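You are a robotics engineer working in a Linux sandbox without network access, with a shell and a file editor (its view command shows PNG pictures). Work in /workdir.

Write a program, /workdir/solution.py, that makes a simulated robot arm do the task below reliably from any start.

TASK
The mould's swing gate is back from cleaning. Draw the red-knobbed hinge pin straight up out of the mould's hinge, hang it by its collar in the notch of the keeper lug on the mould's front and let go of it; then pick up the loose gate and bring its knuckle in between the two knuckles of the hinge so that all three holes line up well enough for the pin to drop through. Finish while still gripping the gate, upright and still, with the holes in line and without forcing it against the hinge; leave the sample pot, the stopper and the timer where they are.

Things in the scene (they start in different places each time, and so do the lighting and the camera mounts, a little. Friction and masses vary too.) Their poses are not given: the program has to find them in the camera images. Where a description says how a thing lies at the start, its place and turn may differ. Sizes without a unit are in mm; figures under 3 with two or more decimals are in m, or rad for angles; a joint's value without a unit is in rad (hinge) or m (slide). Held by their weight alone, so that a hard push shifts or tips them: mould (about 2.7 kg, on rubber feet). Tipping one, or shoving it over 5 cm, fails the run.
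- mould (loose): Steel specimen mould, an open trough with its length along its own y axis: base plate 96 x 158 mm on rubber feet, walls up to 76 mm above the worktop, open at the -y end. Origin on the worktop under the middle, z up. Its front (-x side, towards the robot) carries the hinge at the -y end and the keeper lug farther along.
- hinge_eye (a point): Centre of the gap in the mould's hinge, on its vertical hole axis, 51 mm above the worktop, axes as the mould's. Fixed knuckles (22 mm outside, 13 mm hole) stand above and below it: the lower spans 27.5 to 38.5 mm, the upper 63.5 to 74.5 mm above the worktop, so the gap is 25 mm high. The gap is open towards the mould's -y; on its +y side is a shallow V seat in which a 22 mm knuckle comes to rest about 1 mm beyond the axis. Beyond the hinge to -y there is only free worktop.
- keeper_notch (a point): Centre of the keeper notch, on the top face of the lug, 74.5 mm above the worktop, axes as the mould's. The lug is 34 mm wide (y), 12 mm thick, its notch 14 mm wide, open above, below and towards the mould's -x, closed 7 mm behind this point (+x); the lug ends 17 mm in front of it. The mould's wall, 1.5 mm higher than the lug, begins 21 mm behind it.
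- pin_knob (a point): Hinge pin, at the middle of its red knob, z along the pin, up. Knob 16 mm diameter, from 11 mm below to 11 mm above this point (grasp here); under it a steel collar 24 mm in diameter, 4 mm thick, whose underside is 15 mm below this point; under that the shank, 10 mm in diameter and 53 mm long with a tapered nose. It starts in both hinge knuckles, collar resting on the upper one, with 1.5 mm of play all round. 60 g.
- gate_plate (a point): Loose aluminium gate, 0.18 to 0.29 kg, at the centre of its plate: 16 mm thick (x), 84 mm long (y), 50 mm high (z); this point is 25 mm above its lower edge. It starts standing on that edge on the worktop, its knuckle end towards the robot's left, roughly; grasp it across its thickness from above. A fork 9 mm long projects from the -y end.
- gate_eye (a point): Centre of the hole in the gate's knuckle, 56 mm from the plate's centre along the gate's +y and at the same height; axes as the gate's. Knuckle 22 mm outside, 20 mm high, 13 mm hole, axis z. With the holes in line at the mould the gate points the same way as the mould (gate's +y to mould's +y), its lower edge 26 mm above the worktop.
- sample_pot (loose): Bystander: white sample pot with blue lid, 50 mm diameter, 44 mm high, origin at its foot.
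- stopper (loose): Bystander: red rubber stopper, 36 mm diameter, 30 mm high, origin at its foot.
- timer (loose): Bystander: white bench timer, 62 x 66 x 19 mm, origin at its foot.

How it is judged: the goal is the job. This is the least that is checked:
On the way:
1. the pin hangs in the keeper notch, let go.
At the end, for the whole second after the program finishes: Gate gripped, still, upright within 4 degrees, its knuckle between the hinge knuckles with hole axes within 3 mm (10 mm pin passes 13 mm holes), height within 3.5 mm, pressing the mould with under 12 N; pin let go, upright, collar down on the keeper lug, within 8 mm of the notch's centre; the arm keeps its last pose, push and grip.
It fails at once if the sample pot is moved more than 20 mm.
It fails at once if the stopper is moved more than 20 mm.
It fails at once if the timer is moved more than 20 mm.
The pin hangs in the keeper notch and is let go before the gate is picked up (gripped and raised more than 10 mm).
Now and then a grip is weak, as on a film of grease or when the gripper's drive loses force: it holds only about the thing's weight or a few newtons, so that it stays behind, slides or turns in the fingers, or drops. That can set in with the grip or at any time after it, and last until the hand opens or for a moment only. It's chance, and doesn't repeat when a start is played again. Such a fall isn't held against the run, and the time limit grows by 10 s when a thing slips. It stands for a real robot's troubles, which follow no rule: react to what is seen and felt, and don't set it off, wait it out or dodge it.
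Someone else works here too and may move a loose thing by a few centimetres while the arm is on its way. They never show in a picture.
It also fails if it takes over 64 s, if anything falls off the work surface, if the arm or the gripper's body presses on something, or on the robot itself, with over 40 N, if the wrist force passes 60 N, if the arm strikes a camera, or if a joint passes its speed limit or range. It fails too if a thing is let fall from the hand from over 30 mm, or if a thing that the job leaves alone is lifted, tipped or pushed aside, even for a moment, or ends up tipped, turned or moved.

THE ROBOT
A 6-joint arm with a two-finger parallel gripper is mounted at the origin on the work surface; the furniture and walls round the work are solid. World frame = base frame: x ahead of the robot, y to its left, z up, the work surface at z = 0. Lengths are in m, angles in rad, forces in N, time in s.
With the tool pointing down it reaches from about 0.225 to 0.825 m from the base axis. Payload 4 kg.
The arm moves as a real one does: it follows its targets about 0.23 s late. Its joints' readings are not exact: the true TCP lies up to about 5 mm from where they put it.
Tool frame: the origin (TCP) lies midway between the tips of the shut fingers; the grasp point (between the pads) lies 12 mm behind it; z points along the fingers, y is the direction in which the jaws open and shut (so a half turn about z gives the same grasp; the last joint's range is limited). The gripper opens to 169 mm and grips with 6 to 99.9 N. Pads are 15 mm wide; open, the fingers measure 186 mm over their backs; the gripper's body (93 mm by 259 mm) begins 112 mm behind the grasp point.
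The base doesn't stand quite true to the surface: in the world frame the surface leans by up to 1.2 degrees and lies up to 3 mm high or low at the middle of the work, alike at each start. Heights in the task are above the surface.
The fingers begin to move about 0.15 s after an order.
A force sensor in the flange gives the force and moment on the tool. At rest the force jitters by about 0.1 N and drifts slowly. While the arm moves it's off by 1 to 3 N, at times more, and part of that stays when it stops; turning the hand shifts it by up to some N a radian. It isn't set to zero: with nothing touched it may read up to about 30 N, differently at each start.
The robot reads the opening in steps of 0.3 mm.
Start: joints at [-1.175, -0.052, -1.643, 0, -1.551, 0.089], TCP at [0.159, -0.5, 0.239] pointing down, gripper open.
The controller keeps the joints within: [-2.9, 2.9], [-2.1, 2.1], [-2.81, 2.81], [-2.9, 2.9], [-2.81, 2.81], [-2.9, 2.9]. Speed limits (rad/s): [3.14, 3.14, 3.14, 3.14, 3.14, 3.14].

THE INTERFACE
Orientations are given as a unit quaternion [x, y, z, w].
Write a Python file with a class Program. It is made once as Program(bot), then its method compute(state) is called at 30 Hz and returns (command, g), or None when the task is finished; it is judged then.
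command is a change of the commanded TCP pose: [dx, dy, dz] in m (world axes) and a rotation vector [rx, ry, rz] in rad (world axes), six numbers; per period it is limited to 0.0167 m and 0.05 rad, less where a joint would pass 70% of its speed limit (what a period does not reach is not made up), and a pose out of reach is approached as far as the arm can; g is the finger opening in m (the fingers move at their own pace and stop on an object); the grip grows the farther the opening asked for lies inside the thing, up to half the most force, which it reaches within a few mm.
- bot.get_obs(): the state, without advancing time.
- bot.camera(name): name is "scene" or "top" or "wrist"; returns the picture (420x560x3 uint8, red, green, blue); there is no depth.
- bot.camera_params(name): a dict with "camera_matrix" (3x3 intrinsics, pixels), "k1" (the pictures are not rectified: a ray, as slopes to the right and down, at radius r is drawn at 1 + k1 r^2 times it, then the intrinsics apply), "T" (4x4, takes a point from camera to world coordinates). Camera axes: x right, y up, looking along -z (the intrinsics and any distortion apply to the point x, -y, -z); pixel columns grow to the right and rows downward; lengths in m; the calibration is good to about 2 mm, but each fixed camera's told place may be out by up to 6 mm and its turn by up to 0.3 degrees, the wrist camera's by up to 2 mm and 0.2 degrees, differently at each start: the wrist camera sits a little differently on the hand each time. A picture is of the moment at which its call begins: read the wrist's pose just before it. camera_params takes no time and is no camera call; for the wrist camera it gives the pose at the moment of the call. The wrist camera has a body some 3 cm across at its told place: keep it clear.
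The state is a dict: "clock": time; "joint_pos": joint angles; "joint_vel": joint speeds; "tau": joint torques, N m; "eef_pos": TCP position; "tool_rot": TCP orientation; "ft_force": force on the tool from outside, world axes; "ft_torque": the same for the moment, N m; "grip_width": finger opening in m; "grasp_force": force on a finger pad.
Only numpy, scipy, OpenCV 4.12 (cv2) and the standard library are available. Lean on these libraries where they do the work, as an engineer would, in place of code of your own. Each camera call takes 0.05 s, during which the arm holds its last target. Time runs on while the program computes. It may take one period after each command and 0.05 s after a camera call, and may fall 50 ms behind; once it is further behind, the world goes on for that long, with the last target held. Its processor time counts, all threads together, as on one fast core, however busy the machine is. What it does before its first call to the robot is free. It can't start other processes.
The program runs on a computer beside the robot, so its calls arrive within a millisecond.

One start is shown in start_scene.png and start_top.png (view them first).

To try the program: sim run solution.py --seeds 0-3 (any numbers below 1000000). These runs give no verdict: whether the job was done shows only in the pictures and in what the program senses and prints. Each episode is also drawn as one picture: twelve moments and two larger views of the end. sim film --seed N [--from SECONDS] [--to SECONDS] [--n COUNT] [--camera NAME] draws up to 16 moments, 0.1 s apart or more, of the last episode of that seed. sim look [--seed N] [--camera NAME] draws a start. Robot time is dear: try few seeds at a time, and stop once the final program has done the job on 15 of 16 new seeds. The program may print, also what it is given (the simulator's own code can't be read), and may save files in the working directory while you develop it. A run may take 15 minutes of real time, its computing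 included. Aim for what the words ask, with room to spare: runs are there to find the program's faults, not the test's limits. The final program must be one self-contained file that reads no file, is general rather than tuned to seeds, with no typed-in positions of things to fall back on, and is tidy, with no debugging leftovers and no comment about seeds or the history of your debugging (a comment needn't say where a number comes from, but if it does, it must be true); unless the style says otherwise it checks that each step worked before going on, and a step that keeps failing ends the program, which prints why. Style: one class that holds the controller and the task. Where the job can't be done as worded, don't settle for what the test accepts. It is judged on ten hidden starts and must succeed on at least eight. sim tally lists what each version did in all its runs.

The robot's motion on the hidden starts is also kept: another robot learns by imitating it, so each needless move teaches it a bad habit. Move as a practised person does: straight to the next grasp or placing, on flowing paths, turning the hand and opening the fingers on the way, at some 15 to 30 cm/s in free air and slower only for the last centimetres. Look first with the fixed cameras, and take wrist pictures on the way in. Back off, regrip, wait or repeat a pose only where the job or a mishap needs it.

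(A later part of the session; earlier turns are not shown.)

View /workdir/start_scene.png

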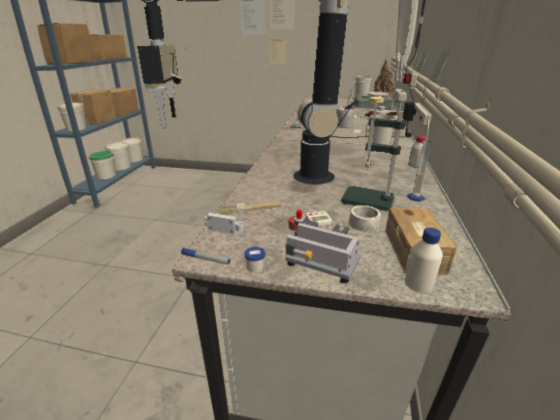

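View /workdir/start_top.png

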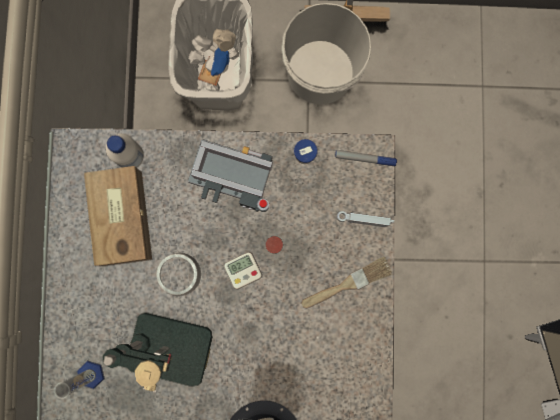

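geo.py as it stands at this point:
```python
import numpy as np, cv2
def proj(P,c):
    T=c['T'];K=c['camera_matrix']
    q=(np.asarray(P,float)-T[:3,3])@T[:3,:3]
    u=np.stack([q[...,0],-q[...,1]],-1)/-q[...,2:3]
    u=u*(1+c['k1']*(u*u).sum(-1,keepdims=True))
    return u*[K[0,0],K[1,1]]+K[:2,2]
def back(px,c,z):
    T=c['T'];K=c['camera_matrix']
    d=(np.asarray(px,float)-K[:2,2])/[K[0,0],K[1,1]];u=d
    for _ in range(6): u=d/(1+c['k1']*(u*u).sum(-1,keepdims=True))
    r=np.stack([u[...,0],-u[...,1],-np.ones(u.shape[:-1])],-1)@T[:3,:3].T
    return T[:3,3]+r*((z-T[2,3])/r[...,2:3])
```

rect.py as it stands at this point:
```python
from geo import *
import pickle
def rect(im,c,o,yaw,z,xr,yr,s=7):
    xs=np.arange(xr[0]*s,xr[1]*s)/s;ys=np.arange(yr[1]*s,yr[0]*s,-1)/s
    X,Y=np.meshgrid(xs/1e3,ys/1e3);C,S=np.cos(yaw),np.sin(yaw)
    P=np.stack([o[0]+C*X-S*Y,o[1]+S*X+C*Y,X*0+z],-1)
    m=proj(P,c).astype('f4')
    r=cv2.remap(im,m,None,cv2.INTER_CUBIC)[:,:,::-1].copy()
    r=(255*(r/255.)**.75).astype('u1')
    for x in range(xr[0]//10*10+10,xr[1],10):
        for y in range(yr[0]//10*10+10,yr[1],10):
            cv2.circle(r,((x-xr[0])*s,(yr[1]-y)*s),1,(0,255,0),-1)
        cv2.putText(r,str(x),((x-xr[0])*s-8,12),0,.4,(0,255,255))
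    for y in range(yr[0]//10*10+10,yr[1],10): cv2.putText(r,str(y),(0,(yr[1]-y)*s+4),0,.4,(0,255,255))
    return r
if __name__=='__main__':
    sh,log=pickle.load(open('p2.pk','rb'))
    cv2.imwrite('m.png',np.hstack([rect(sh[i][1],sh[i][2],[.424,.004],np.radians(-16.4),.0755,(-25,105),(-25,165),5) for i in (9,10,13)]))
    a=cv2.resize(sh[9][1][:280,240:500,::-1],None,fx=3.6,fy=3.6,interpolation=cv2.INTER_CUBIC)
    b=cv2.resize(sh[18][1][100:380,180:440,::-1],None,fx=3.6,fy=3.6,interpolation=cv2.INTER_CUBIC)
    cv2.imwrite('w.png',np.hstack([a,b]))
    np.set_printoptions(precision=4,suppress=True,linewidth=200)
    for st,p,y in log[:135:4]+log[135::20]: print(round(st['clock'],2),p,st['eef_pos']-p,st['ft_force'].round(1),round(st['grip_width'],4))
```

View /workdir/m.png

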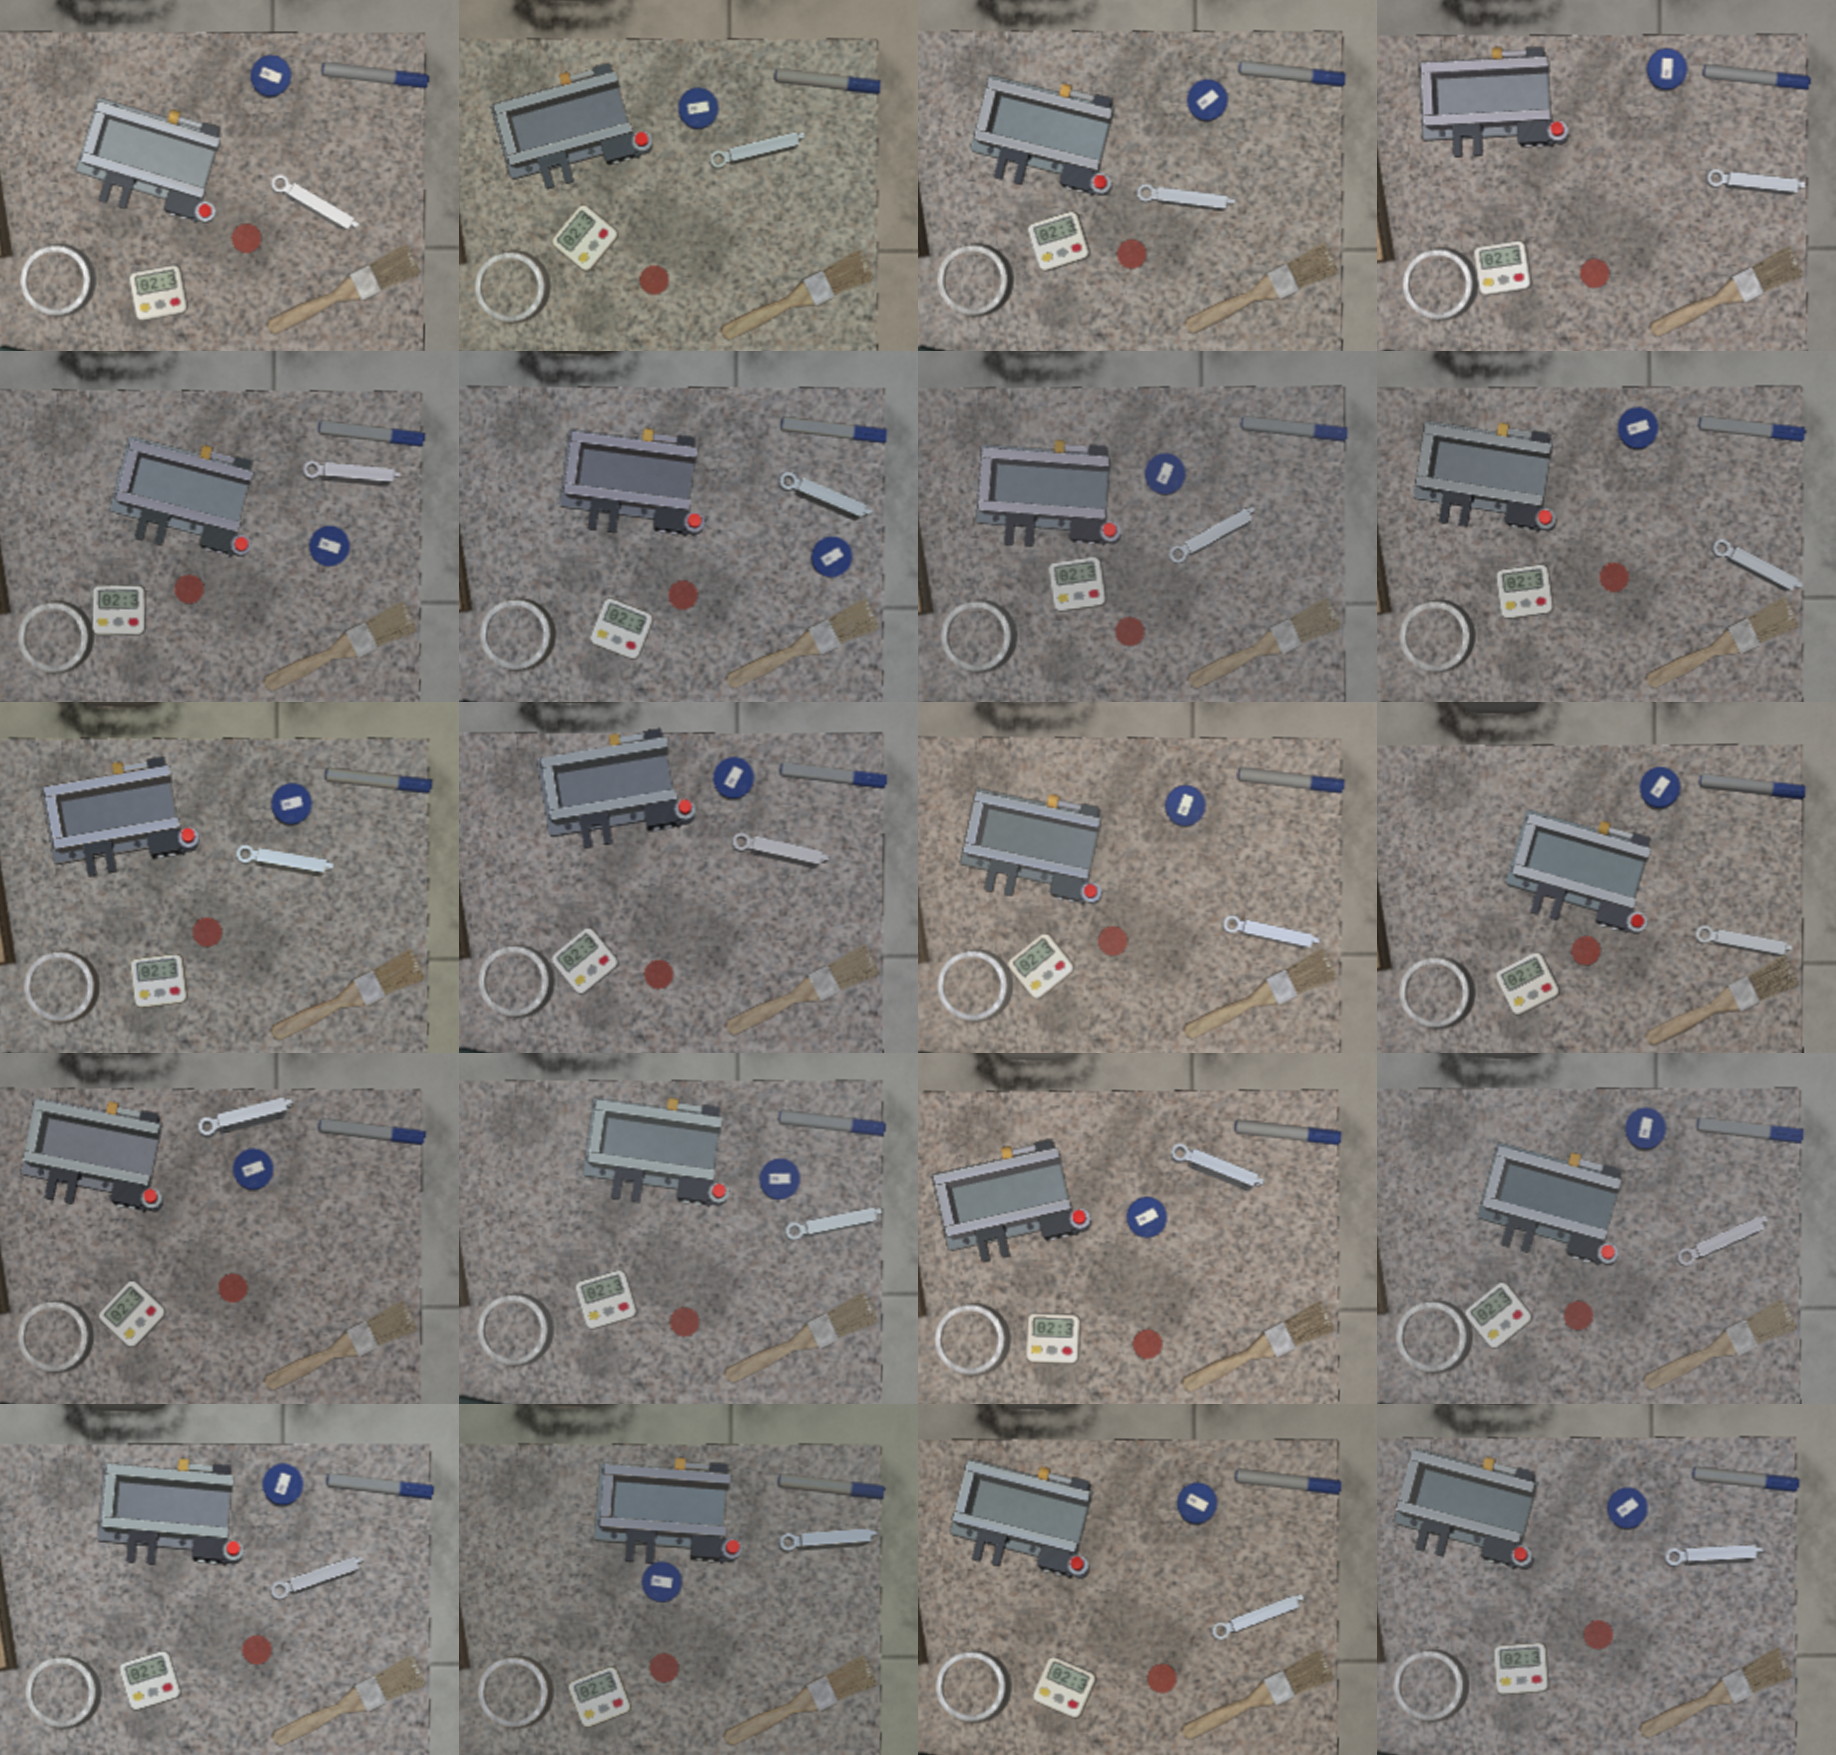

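```bash
cd /workdir; cat > vis.py <<'E'
import numpy as np, cv2
from scipy.spatial.transform import Rotation as Rot
from geo import proj, back
MM=1e-3
def line(a,b,z,step=6):
    """bright side on the left of a->b"""
    a=np.array(a,float);b=np.array(b,float);L=np.linalg.norm(b-a);n=max(1,round(L/step))
    t=(np.arange(n)+.5)/n
    return np.c_[a+np.outer(t,b-a),np.full(n,z),np.tile((b-a)/n/2,(n,1)),np.zeros(n)]*MM
def arc(c,r,z,a0,a1,step=3):
    n=max(1,round(abs(np.radians(a1-a0))*r/step));d=np.radians(a1-a0)/n
    t=np.radians(a0)+(np.arange(n)+.5)*d
    return np.c_[c[0]+r*np.cos(t),c[1]+r*np.sin(t),np.full(n,z),-np.sin(t)*r*d/3,np.cos(t)*r*d/3,np.zeros(n)]*MM
MO=dict(fo=line((15,157),(15,11),76),fi=line((27,11),(27,145),76),bi=line((77,145),(77,11),76),bo=line((89,11),(89,157),76),
 fe=line((16,9),(26,9),76,3),be=line((78,9),(88,9),76,3),eo=line((87,159),(17,159),76),ei=line((29,147),(75,147),76),
 l0=line((2,91),(-21,91),74.5),l1=line((-21,101),(-1,101),74.5),l2=line((-1,115),(-21,115),74.5),l3=line((-21,125),(2,125),74.5),
 t0=line((-23,92),(-23,100),74.5,4),t1=line((-23,116),(-23,124),74.5,4),nb=line((1,102),(1,114),74.5,4),
 hb=line((-11,16),(-11,47),74.5))
GA=dict(r=line((8,-96),(8,-16),50),l=line((-8,-16),(-8,-96),50),e0=line((-7,-98),(-3,-98),50,4),e1=line((3,-98),(7,-98),50,4),f=line((7,-14),(-7,-14),50,3.5),
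 ro=arc((0,0),11,35,-50,230),ri=arc((0,0),6.5,35,360,0))
def measure(gray,c,M,R,t,reach):
    P=M[:,:3]@R.T+t;u=proj(P,c);h=proj(P+M[:,3:]@R.T,c)-u
    n=np.c_[h[:,1],-h[:,0]];n/=np.linalg.norm(n,axis=1)[:,None]
    s=np.arange(-reach-1,reach+1.01,.5)
    g=u[:,None,None]+n[:,None,None]*s[None,:,None,None]+h[:,None,None]*np.linspace(-.8,.8,5)[None,None,:,None]
    pr=cv2.remap(gray,g.reshape(len(u),-1,2).astype('f4'),None,cv2.INTER_LINEAR).reshape(len(u),len(s),5).mean(2)
    d=pr[:,2:]-pr[:,:-2];s=s[1:-1]
    k=(d[:,1:-1]*np.exp(-.5*(s[1:-1]/reach)**2)).argmax(1)+1;i=np.arange(len(u))
    a,b,e=d[i,k-1],d[i,k],d[i,k+1]
    off=s[k]+.5*np.clip(.5*(a-e)/np.minimum(a-2*b+e,-1e-6),-1,1)
    vis=(u[:,0]>4)&(u[:,0]<555)&(u[:,1]>4)&(u[:,1]<(365 if c['camera_matrix'][0,0]<500 else 415))
    return u+n*off[:,None],n,np.clip((b-2)/10,0,1)*vis,vis
def fit(im,c,M,R,t,sig,reaches=(8,4,2,2),mask=None):
    gray=cv2.GaussianBlur(cv2.cvtColor(im,cv2.COLOR_RGB2GRAY).astype('f4'),(0,0),.6)
    x=np.zeros(6);L=np.diag(1/np.array(sig)**2)
    pose=lambda x:(Rot.from_rotvec(x[3:]).as_matrix()@R,t+x[:3])
    for reach in reaches:
        q,n,w,vis=measure(gray,c,M,*pose(x),reach)
        def res(x):
            r,p=pose(x);return ((proj(M[:,:3]@r.T+p,c)-q)*n).sum(1)
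        r=res(x);J=np.stack([(res(x+e*1e-5)-r)/1e-5 for e in np.eye(6)],1);dx=np.zeros(6)
        for sc in (reach/2,reach/4,reach/5,reach/5):
            W=w/(1+((r+J@dx)/sc)**2)**2/.4**2
            dx=-np.linalg.solve(J.T@(J*W[:,None])+L,J.T@(W*r)+L@x)
        x=x+dx
    r=res(x)
    return *pose(x),r,w,vis,q
def draw(im,c,M,R,t,q,good,s=3):
    o=cv2.resize(im[:,:,::-1],None,fx=s,fy=s,interpolation=cv2.INTER_CUBIC)
    for u,g in zip(proj(M[:,:3]@R.T+t,c),good): cv2.circle(o,tuple(np.round((u+.5)*s-.5).astype(int)),2,(0,255,0) if g else (255,0,255),-1)
    return o
if __name__=='__main__':
    import pickle
    np.set_printoptions(precision=2,suppress=True,linewidth=220)
    sh,log=pickle.load(open('p2.pk','rb'))
    for D,t0,y,ids in ((MO,[.4245,-.0005,0],-16.4,[0,7,8,9,10,11,12,13,19]),(GA,[.4616,-.088,0],-29,[0,6,15,16,17,18])):
        M=np.vstack(list(D.values()));lab=np.concatenate([[k]*len(v) for k,v in D.items()]);print(list(D))
        for i in ids:
            n,im,c,o=sh[i]
            R,t,r,w,vis,q=fit(im,c,M,Rot.from_euler('z',y,degrees=True).as_matrix(),np.array(t0),[.01]*3+[.03,.03,.1] if n=='wrist' else [.01,.01,.001,.001,.001,.1],(8,6,4,2,2))
            g=(abs(r)<1)&(w>.3)
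            print(i,t*1e3,np.degrees(R[:2,2]),np.degrees(np.arctan2(R[1,0],R[0,0])).round(2),g.sum(),vis.sum(),np.array([np.median(r[(lab==k)&(w>.3)]) if ((lab==k)&(w>.3)).any() else 9 for k in D]))
E
python3 vis.py
```

```text
['fo', 'fi', 'bi', 'bo', 'fe', 'be', 'eo', 'ei', 'l0', 'l1', 'l2', 'l3', 't0', 't1', 'nb', 'hb']
0 [423.21   3.51  -0.1 ] [0. 0.] -16.83 144 144 [-0.57 -0.25 -0.49 -0.08 -0.42 -0.61 -0.27 -0.16 -0.19 -0.53 -0.34 -0.59 -0.15  0.09 -0.31 -0.37]
7 [421.52   0.31   2.62] [1.46 0.42] -16.72 60 81 [-0.08 -1.41 -0.75 -0.09 -0.12  0.05  9.    9.   -1.64  0.06  9.    9.   -0.32  9.   -0.79 -0.38]
8 [421.91   0.72   2.66] [1.24 0.2 ] -16.67 101 128 [-0.31 -1.2  -0.84 -0.08 -0.04  0.    9.    0.01  0.11 -0.56 -0.92  0.09 -0.45 -0.34 -0.61 -0.45]
9 [421.29   0.67   3.64] [1.48 0.43] -16.82 71 112 [-0.04 -1.79 -1.   -0.29 -1.14 -0.03  9.    9.   -0.09 -0.06 -2.01 -0.01 -0.   -0.   -1.16 -0.45]
10 [423.15   0.86   0.81] [0.31 0.74] -16.85 74 144 [-0.06 -1.45 -1.01 -0.15  9.   -0.16 -2.35  0.19  0.37 -2.52  0.04 -1.32 -0.53 -0.61 -1.18 -0.36]
11 [422.2    0.46   3.68] [0.69 0.51] -16.89 37 55 [-0.03 -1.79 -0.03 -1.87 -0.02  0.04  9.    9.    9.    9.    9.    9.    9.    9.    9.   -0.06]
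12 [421.52   0.73   0.34] [0.25 1.41] -16.52 89 144 [-0.52 -0.53 -1.66 -0.01  0.19 -0.03 -0.02 -1.26  1.37 -1.46  0.28  1.12 -0.07 -0.06 -0.39  0.9 ]
13 [422.36   4.14   0.65] [1.2  0.06] -16.66 105 144 [-0.34 -1.14 -0.92 -0.08 -0.04  0.26 -0.18 -0.83 -2.51 -0.05  9.    0.09 -0.26  0.07 -0.4   0.1 ]
19 [423.19   3.53  -0.1 ] [0. 0.] -16.85 144 144 [-0.57 -0.26 -0.49 -0.1  -0.41 -0.62 -0.25 -0.16 -0.2  -0.53 -0.35 -0.57 -0.15  0.09 -0.31 -0.37]
['r', 'l', 'e0', 'e1', 'f', 'ro', 'ri']
0 [461.87 -86.88  -0.14] [ 0. -0.] -30.76 64 64 [-0.23 -0.16 -0.18 -0.59 -0.76 -0.17  0.1 ]
6 [462.91 -91.3  -12.44] [-1.37 -2.  ] -30.0 60 64 [-0.09 -0.08  2.45  2.45 -0.15 -0.2  -0.5 ]
15 [465.16 -82.18 -12.24] [-1.59 -1.29] -30.34 58 64 [-0.02 -0.03  3.3   3.32  0.9  -0.3  -0.39]
16 [458.91 -85.84 -10.18] [-1.86 -0.61] -30.69 56 64 [-0.01 -0.03 -0.09  9.   -0.94 -0.07 -0.56]
17 [461.43 -91.4  -14.32] [-0.97 -2.08] -30.24 56 64 [-0.12 -0.12  9.    9.   -0.12 -0.26 -0.65]
18 [461.48 -91.22  -8.66] [-1.3  -1.44] -30.13 53 64 [-0.04 -0.05  9.    9.   -0.06 -0.21 -0.74]
```

```bash
cd /workdir; python3 -c "
from rect import *
sh,log=pickle.load(open('p2.pk','rb'))
r=[rect(sh[i][1],sh[i][2],o,np.radians(-30.3),z,(-17,17),(-112,15),9) for i,o,z in ((18,[.4615,-.0905],.05),(18,[.4615,-.0905],.035),(15,[.463,-.0865],.05),(15,[.463,-.0865],.035),(16,[.4615,-.0875],.05),(16,[.4615,-.0875],.035))]
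cv2.imwrite('m.png',np.hstack(r))
r=[rect(sh[i][1],sh[i][2],o,np.radians(-16.8),z,(-28,35),(0,130),9) for i,o,z in ((9,[.422,.0005],.076),(10,[.423,.001],.076),(13,[.4224,.004],.076))]
cv2.imwrite('w.png',np.hstack(r))
"
```

View /workdir/m.png

View /workdir/w.png

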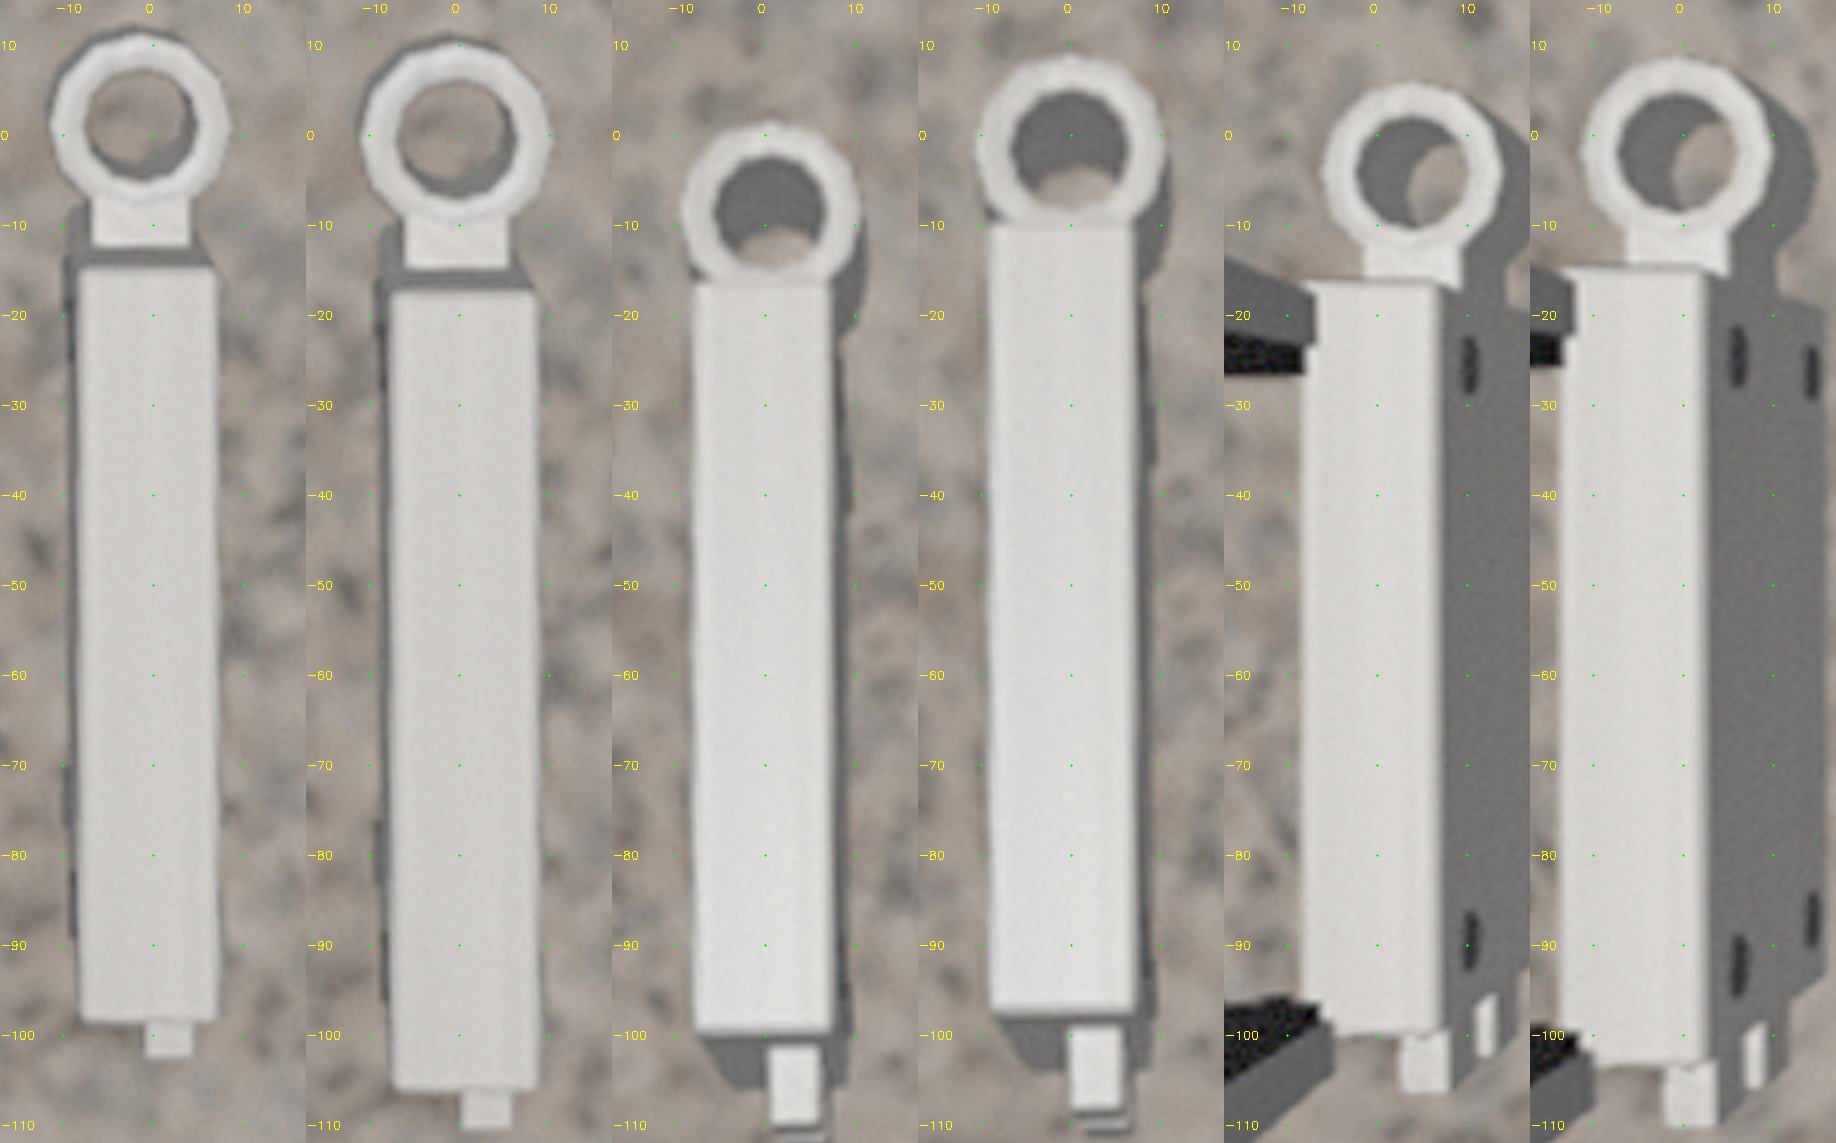

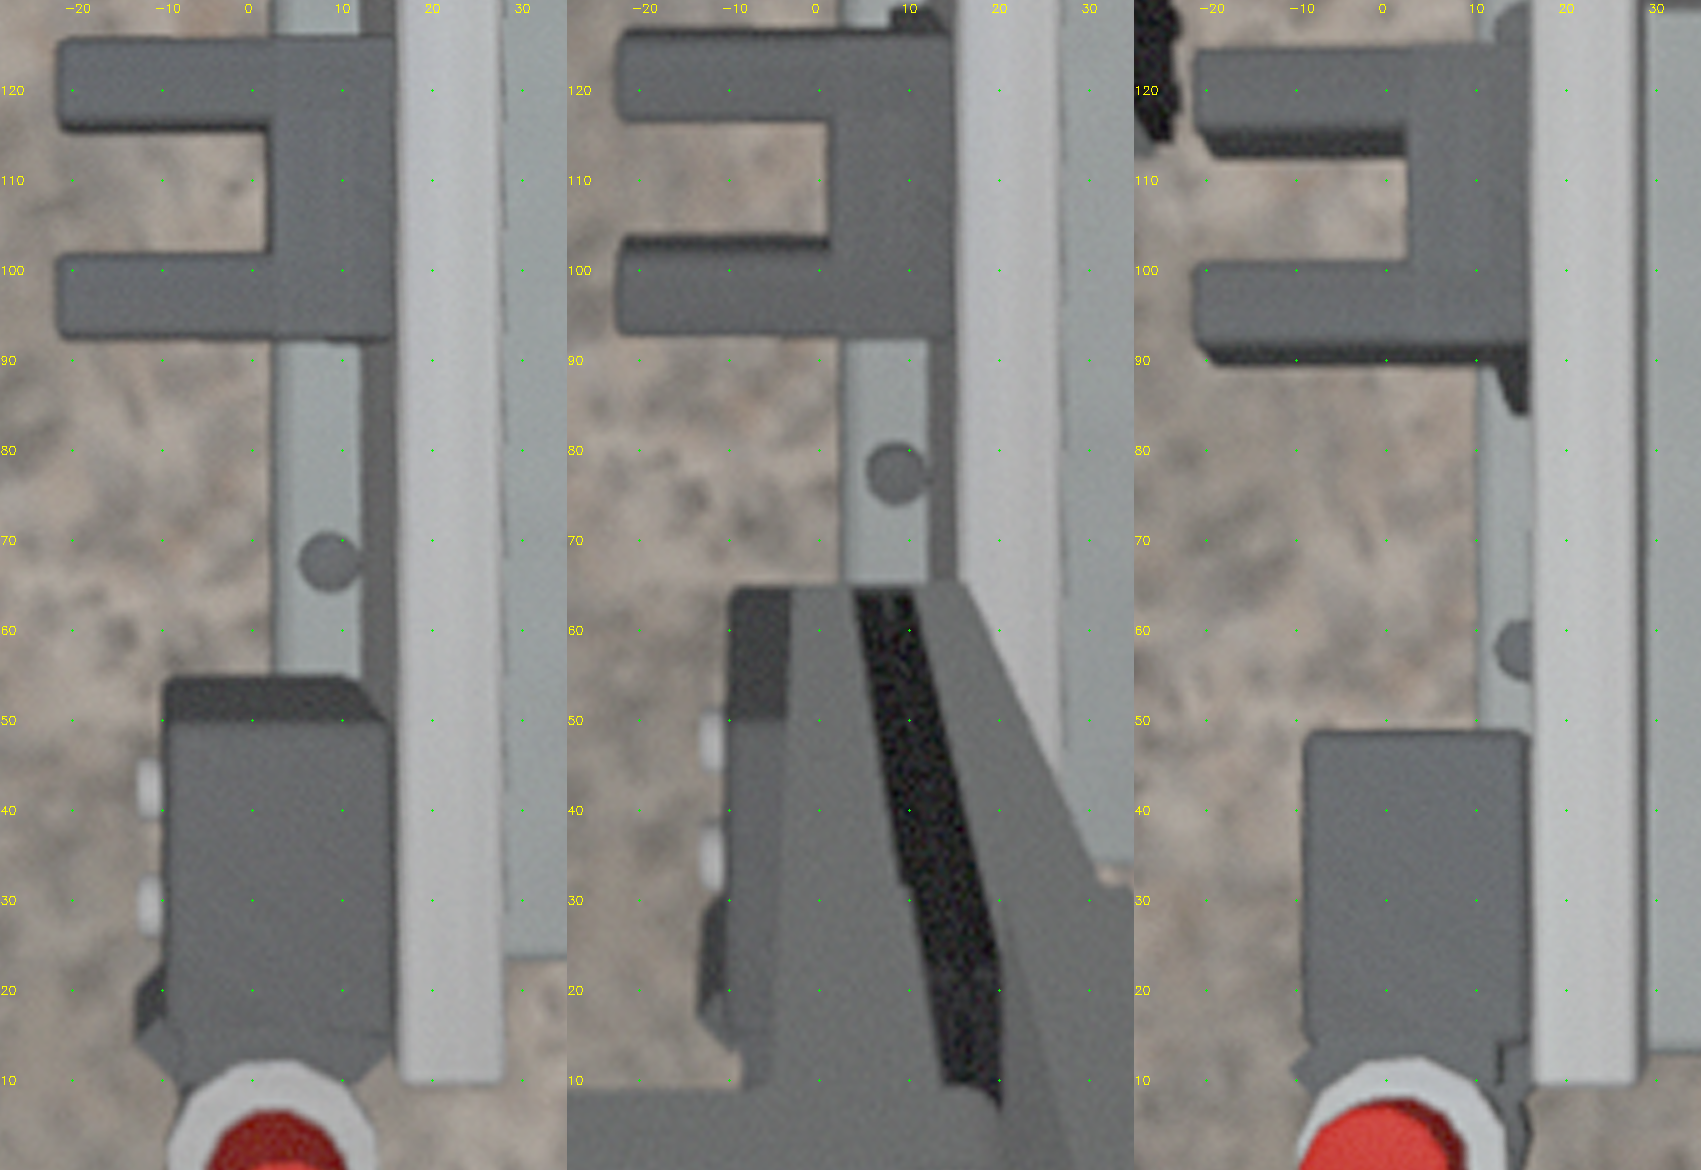

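```bash
cd /workdir; cat > ba.py <<'E'
from vis import *
import pickle
from scipy.optimize import least_squares
np.set_printoptions(precision=2,suppress=True,linewidth=220)
def side(D,c,R,t):
    out={}
    for k,M in D.items():
        M=M.copy()
        if k in('l0','l1','l2','l3','t0','t1','nb','hb'):
            cam=(c['T'][:3,3]-t)@R;n=np.c_[-M[:,4],M[:,3]]
            M[:,2]-=(((cam[:2]-M[:,:2])*n).sum(1)>0)*(.011 if k!='hb' else .0)+.0005
        out[k]=M
    return out
def shift(D,o):
    r={}
    for (k,M),d in zip(D.items(),o):
        M=M.copy();n=np.c_[-M[:,4],M[:,3]];M[:,:2]+=n/np.linalg.norm(n,axis=1)[:,None]*d*1e-3;r[k]=M
    return r
def bundle(D,views,o0,wz=1.):
    o=np.array(o0,float);K=len(D)
    for it in range(3):
        obs=[];x0=[]
        for im,c,R,t in views:
            Ds=side(D,c,R,t);M=np.vstack(list(shift(Ds,o).values()))
            R,t,r,w,vis,q=fit(im,c,M,R,t,[.01,.01,.003,.02,.02,.1],(8,5,3,2))
            q,n,w,vis=measure(cv2.GaussianBlur(cv2.cvtColor(im,cv2.COLOR_RGB2GRAY).astype('f4'),(0,0),.6),c,M,R,t,2)
            obs.append((Ds,c,R,t,q,n,w))
        def res(x):
            out=[(x[:K]-o0)*.3]
            for j,(Ds,c,R,t,q,n,w) in enumerate(obs):
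                y=x[K+6*j:K+6*j+6];M=np.vstack(list(shift(Ds,x[:K]).values()))
                out.append(((proj(M[:,:3]@(Rot.from_rotvec(y[3:]*.01).as_matrix()@R).T+t+y[:3]*1e-3,c)-q)*n).sum(1)*w);out.append(y*.02)
            return np.concatenate(out)
        s=least_squares(res,np.r_[o,np.zeros(6*len(obs))],loss='cauchy',f_scale=.25,max_nfev=30);o=s.x[:K]
    print({k:round(float(v),2) for k,v in zip(D,o)})
    for j,(Ds,c,R,t,q,n,w) in enumerate(obs):
        y=s.x[K+6*j:K+6*j+6];R=Rot.from_rotvec(y[3:]*.01).as_matrix()@R
        print(t*1e3+y[:3],np.degrees(R[:2,2]),np.degrees(np.arctan2(R[1,0],R[0,0])).round(2))
    print('med',np.median(abs(s.fun[s.fun!=0])))
if __name__=='__main__':
    sh,log=pickle.load(open('p2.pk','rb'))
    Rz=lambda y:Rot.from_euler('z',y,degrees=True).as_matrix()
    bundle(MO,[(sh[i][1],sh[i][2],Rz(-16.8),np.array([.4225,.002,0])) for i in range(7,14)],np.array([.4]*8+[0]*8))
    bundle(GA,[(sh[i][1],sh[i][2],Rz(-30.3),np.array([.4615,-.0885,0])) for i in (6,15,16,17,18)],np.array([.4]*5+[.6,0]))
E
python3 ba.py
```

```text
{'fo': 0.51, 'fi': 0.5, 'bi': 0.55, 'bo': 0.37, 'fe': -0.12, 'be': 0.09, 'eo': 0.97, 'ei': 0.07, 'l0': -0.47, 'l1': 0.39, 'l2': -0.65, 'l3': 0.26, 't0': 0.07, 't1': 0.06, 'nb': 0.03, 'hb': 0.02}
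[425.38   0.33  -0.73] [-1.69  0.45] -16.67
[424.63   0.03   0.48] [-1.08  0.79] -16.77
[425.     0.06  -0.41] [-1.43  0.89] -16.77
[425.56   1.15  -1.9 ] [-1.53 -0.03] -16.53
[424.85  -1.62  -0.17] [-1.39  1.98] -16.86
[422.82   2.38  -0.11] [-0.37  0.16] -16.63
[424.55   4.01  -0.55] [-0.66  0.26] -16.69
med 0.11439933301407726
{'r': 0.71, 'l': 0.08, 'e0': 0.32, 'e1': 0.39, 'f': 0.66, 'ro': 0.71, 'ri': 0.2}
[460.79 -90.41   0.64] [ 0.11 -0.28] -30.24
[462.19 -87.    -0.45] [-0.09 -1.01] -30.23
[459.79 -88.04  -0.43] [ 0.11 -0.98] -30.45
[460.36 -90.98  -0.84] [1.18 0.11] -30.45
[460.84 -91.22  -0.36] [0.33 0.88] -30.29
med 0.06880229345721399
```

```bash
cd /workdir; cat > lag.py <<'E'
import pickle,numpy as np
from scipy.spatial.transform import Rotation as Ro
from scipy.optimize import least_squares
from scipy.signal import lfilter
np.set_printoptions(precision=2,suppress=True,linewidth=220)
sh,log=pickle.load(open('p2.pk','rb'))
t=np.array([s['clock'] for s,p,y in log]);P=np.array([p for s,p,y in log]);E=np.array([s['eef_pos'] for s,p,y in log])
tt=np.arange(0,t[-1],.002);idx=np.clip(np.searchsorted(t-1/30,tt,'right')-1,0,None);C=P[idx]-P[0]
def model(x):
    y=C
    for tau in x[1:]:
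        a=np.exp(-.002/abs(tau));y=lfilter([1-a],[1,-a],y,axis=0)
    return np.stack([np.interp(t-x[0],tt,y[:,k]) for k in range(3)],1)+P[0]
for x0 in([.1,.1],[.05,.08,.07]):
    s=least_squares(lambda x:(model(x)-E).ravel(),x0);print(s.x*1e3,np.std(s.fun)*1e3)
M=model(s.x)
for i in range(0,len(t),7):
    st=log[i][0];R=Ro.from_quat(st['tool_rot']).as_matrix()
    print(round(t[i],2),(E[i]-M[i])*1e3,np.degrees(R[:2,2]),round(np.degrees(np.arctan2(R[1,0],R[0,0])-log[i][2]),2),st['joint_vel'])
E
python3 lag.py
```

```text
[116.12 127.9 ] 1.5433921217556597
[110.77 127.76  -6.32] 1.543205034204958
0.0 [0. 0. 0.] [ 0.22 -0.01] 0.0 [ 0. -0. -0. -0. -0. -0.]
0.33 [-0.26 -0.66  1.06] [ 0.26 -0.12] -1.9 [ 0.01 -0.03  0.   -0.01  0.   -0.05]
0.57 [-1.89 -0.82  1.32] [ 0.14 -0.16] -5.26 [ 0.12 -0.13 -0.14  0.   -0.   -0.22]
0.85 [-0.92  0.96  0.45] [ 0.05 -0.05] -7.46 [ 0.17 -0.19 -0.19 -0.   -0.   -0.3 ]
1.08 [-1.07  1.01  0.58] [ 0.02 -0.05] -10.41 [ 0.31 -0.27 -0.25 -0.   -0.01 -0.46]
1.37 [-0.26  1.45  0.73] [ 0.04 -0.07] -10.77 [ 0.3  -0.25 -0.23 -0.   -0.03 -0.44]
1.6 [-0.39  1.27  0.79] [ 0.02 -0.09] -13.42 [ 0.51 -0.28 -0.24  0.   -0.03 -0.52]
1.88 [0.2  1.51 0.83] [ 0.06 -0.08] -12.07 [ 0.46 -0.19 -0.17 -0.   -0.03 -0.38]
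2.12 [-0.02  1.07  0.73] [ 0.06 -0.09] -14.12 [ 0.64 -0.14 -0.13  0.   -0.01 -0.46]
2.4 [-0.55  1.2   0.72] [ 0.01 -0.02] -11.18 [ 0.52 -0.03 -0.05 -0.01  0.01 -0.31]
2.63 [-1.32  1.05  1.22] [ 0.03 -0.04] -12.53 [ 0.58  0.05 -0.    0.    0.05 -0.42]
2.92 [-3.68  0.96 -0.99] [-0.19  0.  ] -8.56 [ 0.42  0.1   0.05  0.    0.05 -0.3 ]
3.15 [-3.83  1.71 -1.02] [-0.21 -0.01] -8.21 [ 0.37  0.14  0.08 -0.    0.06 -0.35]
3.43 [-4.12  0.99 -0.79] [-0.17 -0.03] -4.43 [ 0.22  0.12  0.08  0.    0.05 -0.23]
3.67 [-2.75  0.36 -0.11] [-0.05 -0.02] -2.54 [ 0.12  0.08  0.05  0.    0.03 -0.14]
3.9 [-2.45 -0.25  0.05] [-0.03 -0.02] -0.54 [ 0.03  0.02  0.01 -0.    0.01 -0.03]
4.13 [-2.29 -0.37  0.14] [-0.01 -0.02] -0.16 [ 0.  0.  0.  0.  0. -0.]
4.37 [-2.24 -0.55  0.18] [ 0.   -0.02] -0.13 [-0.  0.  0. -0.  0. -0.]
4.6 [-2.24 -1.27  0.16] [-0.   -0.02] -0.22 [-0.01  0.    0.   -0.01 -0.    0.  ]
4.83 [-2.25 -0.62  0.19] [-0.   -0.02] -0.14 [0.01 0.   0.   0.   0.   0.  ]
5.12 [-1.32 -0.13  0.66] [ 0.13 -0.  ] -0.09 [ 0.    0.   -0.   -0.    0.06 -0.  ]
5.35 [-0.7  -0.03 -0.39] [0.18 0.01] -0.08 [-0.    0.05 -0.27  0.01  0.3   0.  ]
5.58 [-1.49  0.06 -0.29] [0.01 0.01] -0.08 [-0.    0.07 -0.21  0.    0.27 -0.  ]
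5.82 [-2.01 -0.04  0.21] [-0.    0.01] -0.09 [ 0.    0.01 -0.04 -0.    0.06  0.  ]
6.05 [-2.    0.    0.36] [0.03 0.01] -0.08 [ 0.    0.   -0.01  0.    0.01 -0.  ]
6.33 [-2.18  0.12  0.14] [-0.  0.] -0.06 [ 0.03  0.01 -0.    0.    0.    0.02]
6.57 [-4.18  0.68 -1.5 ] [-0.33 -0.04] -0.16 [0.25 0.14 0.13 0.   0.04 0.25]
6.8 [-1.3   0.88 -0.21] [0.06 0.02] -0.11 [ 0.27  0.16  0.14 -0.    0.02  0.25]
7.03 [-2.29  1.12 -0.07] [-0.01  0.04] 0.04 [ 0.05  0.04  0.03 -0.    0.    0.06]
7.27 [-2.3   0.28  0.15] [-0.01  0.03] -0.09 [ 0.    0.    0.01  0.   -0.    0.01]
7.55 [-2.15 -1.07  0.14] [-0.01  0.03] -0.24 [-0.01 -0.   -0.   -0.   -0.    0.  ]
7.78 [-0.49 -0.22  1.17] [0.22 0.08] 0.18 [-0.28 -0.16 -0.14 -0.   -0.03 -0.27]
8.02 [-0.42 -1.4   1.06] [0.17 0.03] 0.11 [-0.49 -0.21 -0.17 -0.   -0.04 -0.48]
8.25 [-0.81 -1.86  1.16] [ 0.07 -0.06] -0.26 [-0.3  -0.1  -0.08  0.   -0.05 -0.3 ]
8.48 [-1.97 -1.11  0.6 ] [ 0.   -0.06] -0.15 [-0.05 -0.02 -0.02  0.    0.01 -0.06]
8.72 [-1.32 -0.57  0.32] [ 0.12 -0.06] -0.07 [-0.01 -0.   -0.    0.   -0.01 -0.01]
9.0 [-2.   -0.2   0.22] [ 0.04 -0.02] 2.23 [ 0.   -0.    0.    0.   -0.    0.08]
9.23 [-4.27 -0.41 -1.15] [-0.18 -0.02] 8.36 [ 0.1   0.05  0.03  0.   -0.    0.64]
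9.47 [-4.83 -0.47 -1.22] [-0.28 -0.03] 13.52 [ 0.18  0.11  0.09 -0.    0.02  1.17]
9.7 [-4.63 -0.59 -1.16] [-0.27 -0.04] 16.31 [0.21 0.15 0.12 0.   0.03 1.48]
9.93 [-4.53 -0.83 -1.09] [-0.27 -0.05] 16.53 [ 0.21  0.17  0.14 -0.    0.03  1.56]
10.17 [-4.59 -1.04 -1.1 ] [-0.27 -0.06] 13.86 [0.18 0.16 0.14 0.   0.02 1.41]
10.4 [-4.75 -1.21 -1.08] [-0.26 -0.06] 8.87 [0.12 0.12 0.11 0.   0.01 0.99]
10.63 [-5.23 -0.22 -1.13] [-0.26 -0.06] 2.38 [0.07 0.05 0.04 0.   0.   0.38]
10.87 [-3.81  0.   -0.45] [-0.13 -0.02] 0.26 [0.   0.01 0.02 0.   0.01 0.06]
11.1 [-2.61 -0.84 -0.01] [-0.04  0.  ] -0.16 [-0.01  0.    0.    0.    0.    0.01]
11.38 [-2.29 -0.62  0.1 ] [-0.01  0.01] 2.91 [ 0.01  0.   -0.   -0.    0.    0.11]
11.62 [-2.04 -0.01  0.15] [-0.    0.01] 9.47 [ 0.03 -0.    0.    0.    0.    0.64]
11.85 [-1.45  0.25  0.11] [-0.01  0.01] 14.32 [ 0.04 -0.   -0.   -0.    0.    1.09]
12.08 [-0.43  0.63  0.89] [0.08 0.04] 16.76 [ 0.05 -0.01 -0.   -0.    0.    1.35]
12.32 [-0.03  0.72  1.22] [0.13 0.05] 16.58 [ 0.06 -0.01 -0.01 -0.   -0.    1.41]
12.55 [0.03 0.73 1.23] [0.13 0.05] 13.53 [ 0.05 -0.01 -0.01  0.    0.    1.22]
12.78 [0.1  0.72 1.2 ] [0.14 0.06] 8.17 [ 0.03 -0.01 -0.01  0.    0.    0.84]
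13.02 [0.13 0.64 1.23] [0.14 0.06] 1.87 [ 0.01 -0.   -0.    0.    0.    0.28]
13.25 [-1.05  0.28  0.51] [0.08 0.04] 0.18 [ 0.   -0.01 -0.01 -0.    0.    0.05]
13.48 [-1.67  0.08  0.28] [0.06 0.03] -0.07 [-0.    0.   -0.    0.   -0.    0.01]
13.77 [-3.28  0.89  0.12] [0.03 0.03] 0.15 [-0.07 -0.14 -0.13  0.04 -0.01 -0.14]
14.0 [-3.52 -1.21  0.54] [-0.    0.02] 0.18 [-0.32 -0.39 -0.32  0.   -0.07 -0.32]
14.23 [-2.78 -2.32  0.92] [-0.03 -0.  ] 0.05 [-0.32 -0.32 -0.25 -0.05 -0.11 -0.28]
14.47 [-2.68 -0.9   0.53] [-0.06 -0.02] -0.06 [-0.07 -0.07 -0.05  0.   -0.01 -0.07]
14.7 [-1.95 -0.28  0.19] [ 0.04 -0.  ] -0.05 [-0.01 -0.01 -0.01 -0.    0.02 -0.01]
14.98 [-1.83 -0.18  0.12] [ 0.05 -0.  ] 0.43 [-0.01  0.    0.    0.   -0.   -0.01]
15.22 [-4.01 -0.96 -1.05] [-0.22  0.  ] 3.31 [-0.32  0.1   0.08 -0.   -0.   -0.11]
15.45 [-3.1  -1.02 -0.76] [-0.21  0.02] 4.51 [-0.52  0.23  0.18 -0.    0.05 -0.17]
15.68 [-3.58 -1.29 -0.72] [-0.21  0.03] 2.61 [-0.4   0.23  0.19 -0.    0.04 -0.05]
15.92 [-3.65 -0.6  -0.51] [-0.13  0.02] 0.19 [-0.1   0.07  0.06  0.    0.02 -0.04]
16.15 [-2.7  -0.25 -0.  ] [-0.05  0.  ] -0.08 [-0.01  0.01  0.01 -0.    0.   -0.01]
16.43 [-2.29 -0.05  0.16] [-0.01 -0.  ] -0.48 [-0.    0.    0.   -0.    0.   -0.01]
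16.67 [-1.9  -0.19  0.42] [ 0.03 -0.01] -5.82 [-0.    0.    0.   -0.    0.01 -0.32]
16.9 [-0.03 -0.63  2.27] [ 0.25 -0.06] -11.75 [-0.    0.01 -0.02  0.    0.04 -0.82]
17.13 [ 0.18 -0.62  2.42] [ 0.27 -0.06] -15.61 [ 0.    0.02 -0.03  0.    0.05 -1.18]
17.37 [ 0.17 -0.67  2.35] [ 0.25 -0.06] -16.93 [-0.    0.02 -0.04  0.    0.06 -1.34]
17.6 [ 0.21 -0.65  2.36] [ 0.25 -0.06] -15.48 [ 0.    0.02 -0.04 -0.    0.06 -1.34]
17.83 [ 0.21 -0.66  2.4 ] [ 0.25 -0.06] -11.47 [-0.    0.02 -0.03 -0.    0.05 -1.04]
18.07 [ 0.23 -0.65  2.52] [ 0.25 -0.05] -5.0 [ 0.    0.01 -0.02 -0.    0.03 -0.58]
18.3 [-0.29 -0.56  2.07] [ 0.2  -0.05] -0.79 [ 0.    0.   -0.02 -0.    0.   -0.12]
18.53 [-1.68 -0.28  0.72] [ 0.06 -0.02] -0.13 [-0.    0.   -0.01  0.    0.   -0.02]
18.82 [-2.12 -0.18  0.27] [ 0.01 -0.01] -0.95 [-0.    0.   -0.    0.    0.   -0.02]
19.05 [-2.68 -0.11 -1.23] [-0.07  0.01] -7.0 [-0.    0.    0.   -0.   -0.04 -0.4 ]
19.28 [-4.24  0.2  -2.99] [-0.29  0.06] -12.71 [ 0.   -0.03  0.05 -0.   -0.08 -0.88]
19.52 [-4.15  0.18 -2.97] [-0.29  0.05] -16.21 [-0.   -0.04  0.07  0.   -0.11 -1.21]
19.75 [-3.96  0.15 -2.91] [-0.28  0.06] -17.17 [ 0.   -0.04  0.08  0.   -0.12 -1.35]
19.98 [-3.83  0.1  -2.95] [-0.27  0.05] -15.24 [-0.   -0.03  0.08  0.   -0.11 -1.34]
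20.22 [-3.72  0.11 -3.06] [-0.26  0.05] -10.97 [-0.   -0.02  0.06 -0.   -0.09 -0.99]
20.45 [-3.7   0.05 -3.26] [-0.27  0.05] -4.22 [ 0.   -0.01  0.03 -0.   -0.05 -0.5 ]
20.68 [-3.31  0.04 -2.31] [-0.2   0.04] -0.75 [-0.   -0.01  0.02  0.   -0.01 -0.1 ]
20.92 [-2.54 -0.17 -0.51] [-0.05  0.01] -0.17 [-0.   -0.    0.01 -0.   -0.   -0.01]
21.2 [-2.31 -0.2   0.12] [-0.01 -0.  ] -0.1 [-0. -0. -0. -0.  0. -0.]
21.43 [-0.6  -0.59  1.04] [ 0.26 -0.06] -0.09 [-0.    0.08 -0.21 -0.    0.27  0.  ]
21.67 [-1.55 -0.37  0.09] [ 0.05 -0.01] -0.09 [-0.    0.11 -0.19 -0.    0.29  0.  ]
21.9 [-2.09 -0.22  0.39] [ 0. -0.] -0.09 [-0.    0.03 -0.04 -0.    0.08  0.  ]
22.13 [-2.   -0.28  0.41] [ 0.03 -0.01] -0.09 [ 0.    0.   -0.01  0.    0.01 -0.  ]
```

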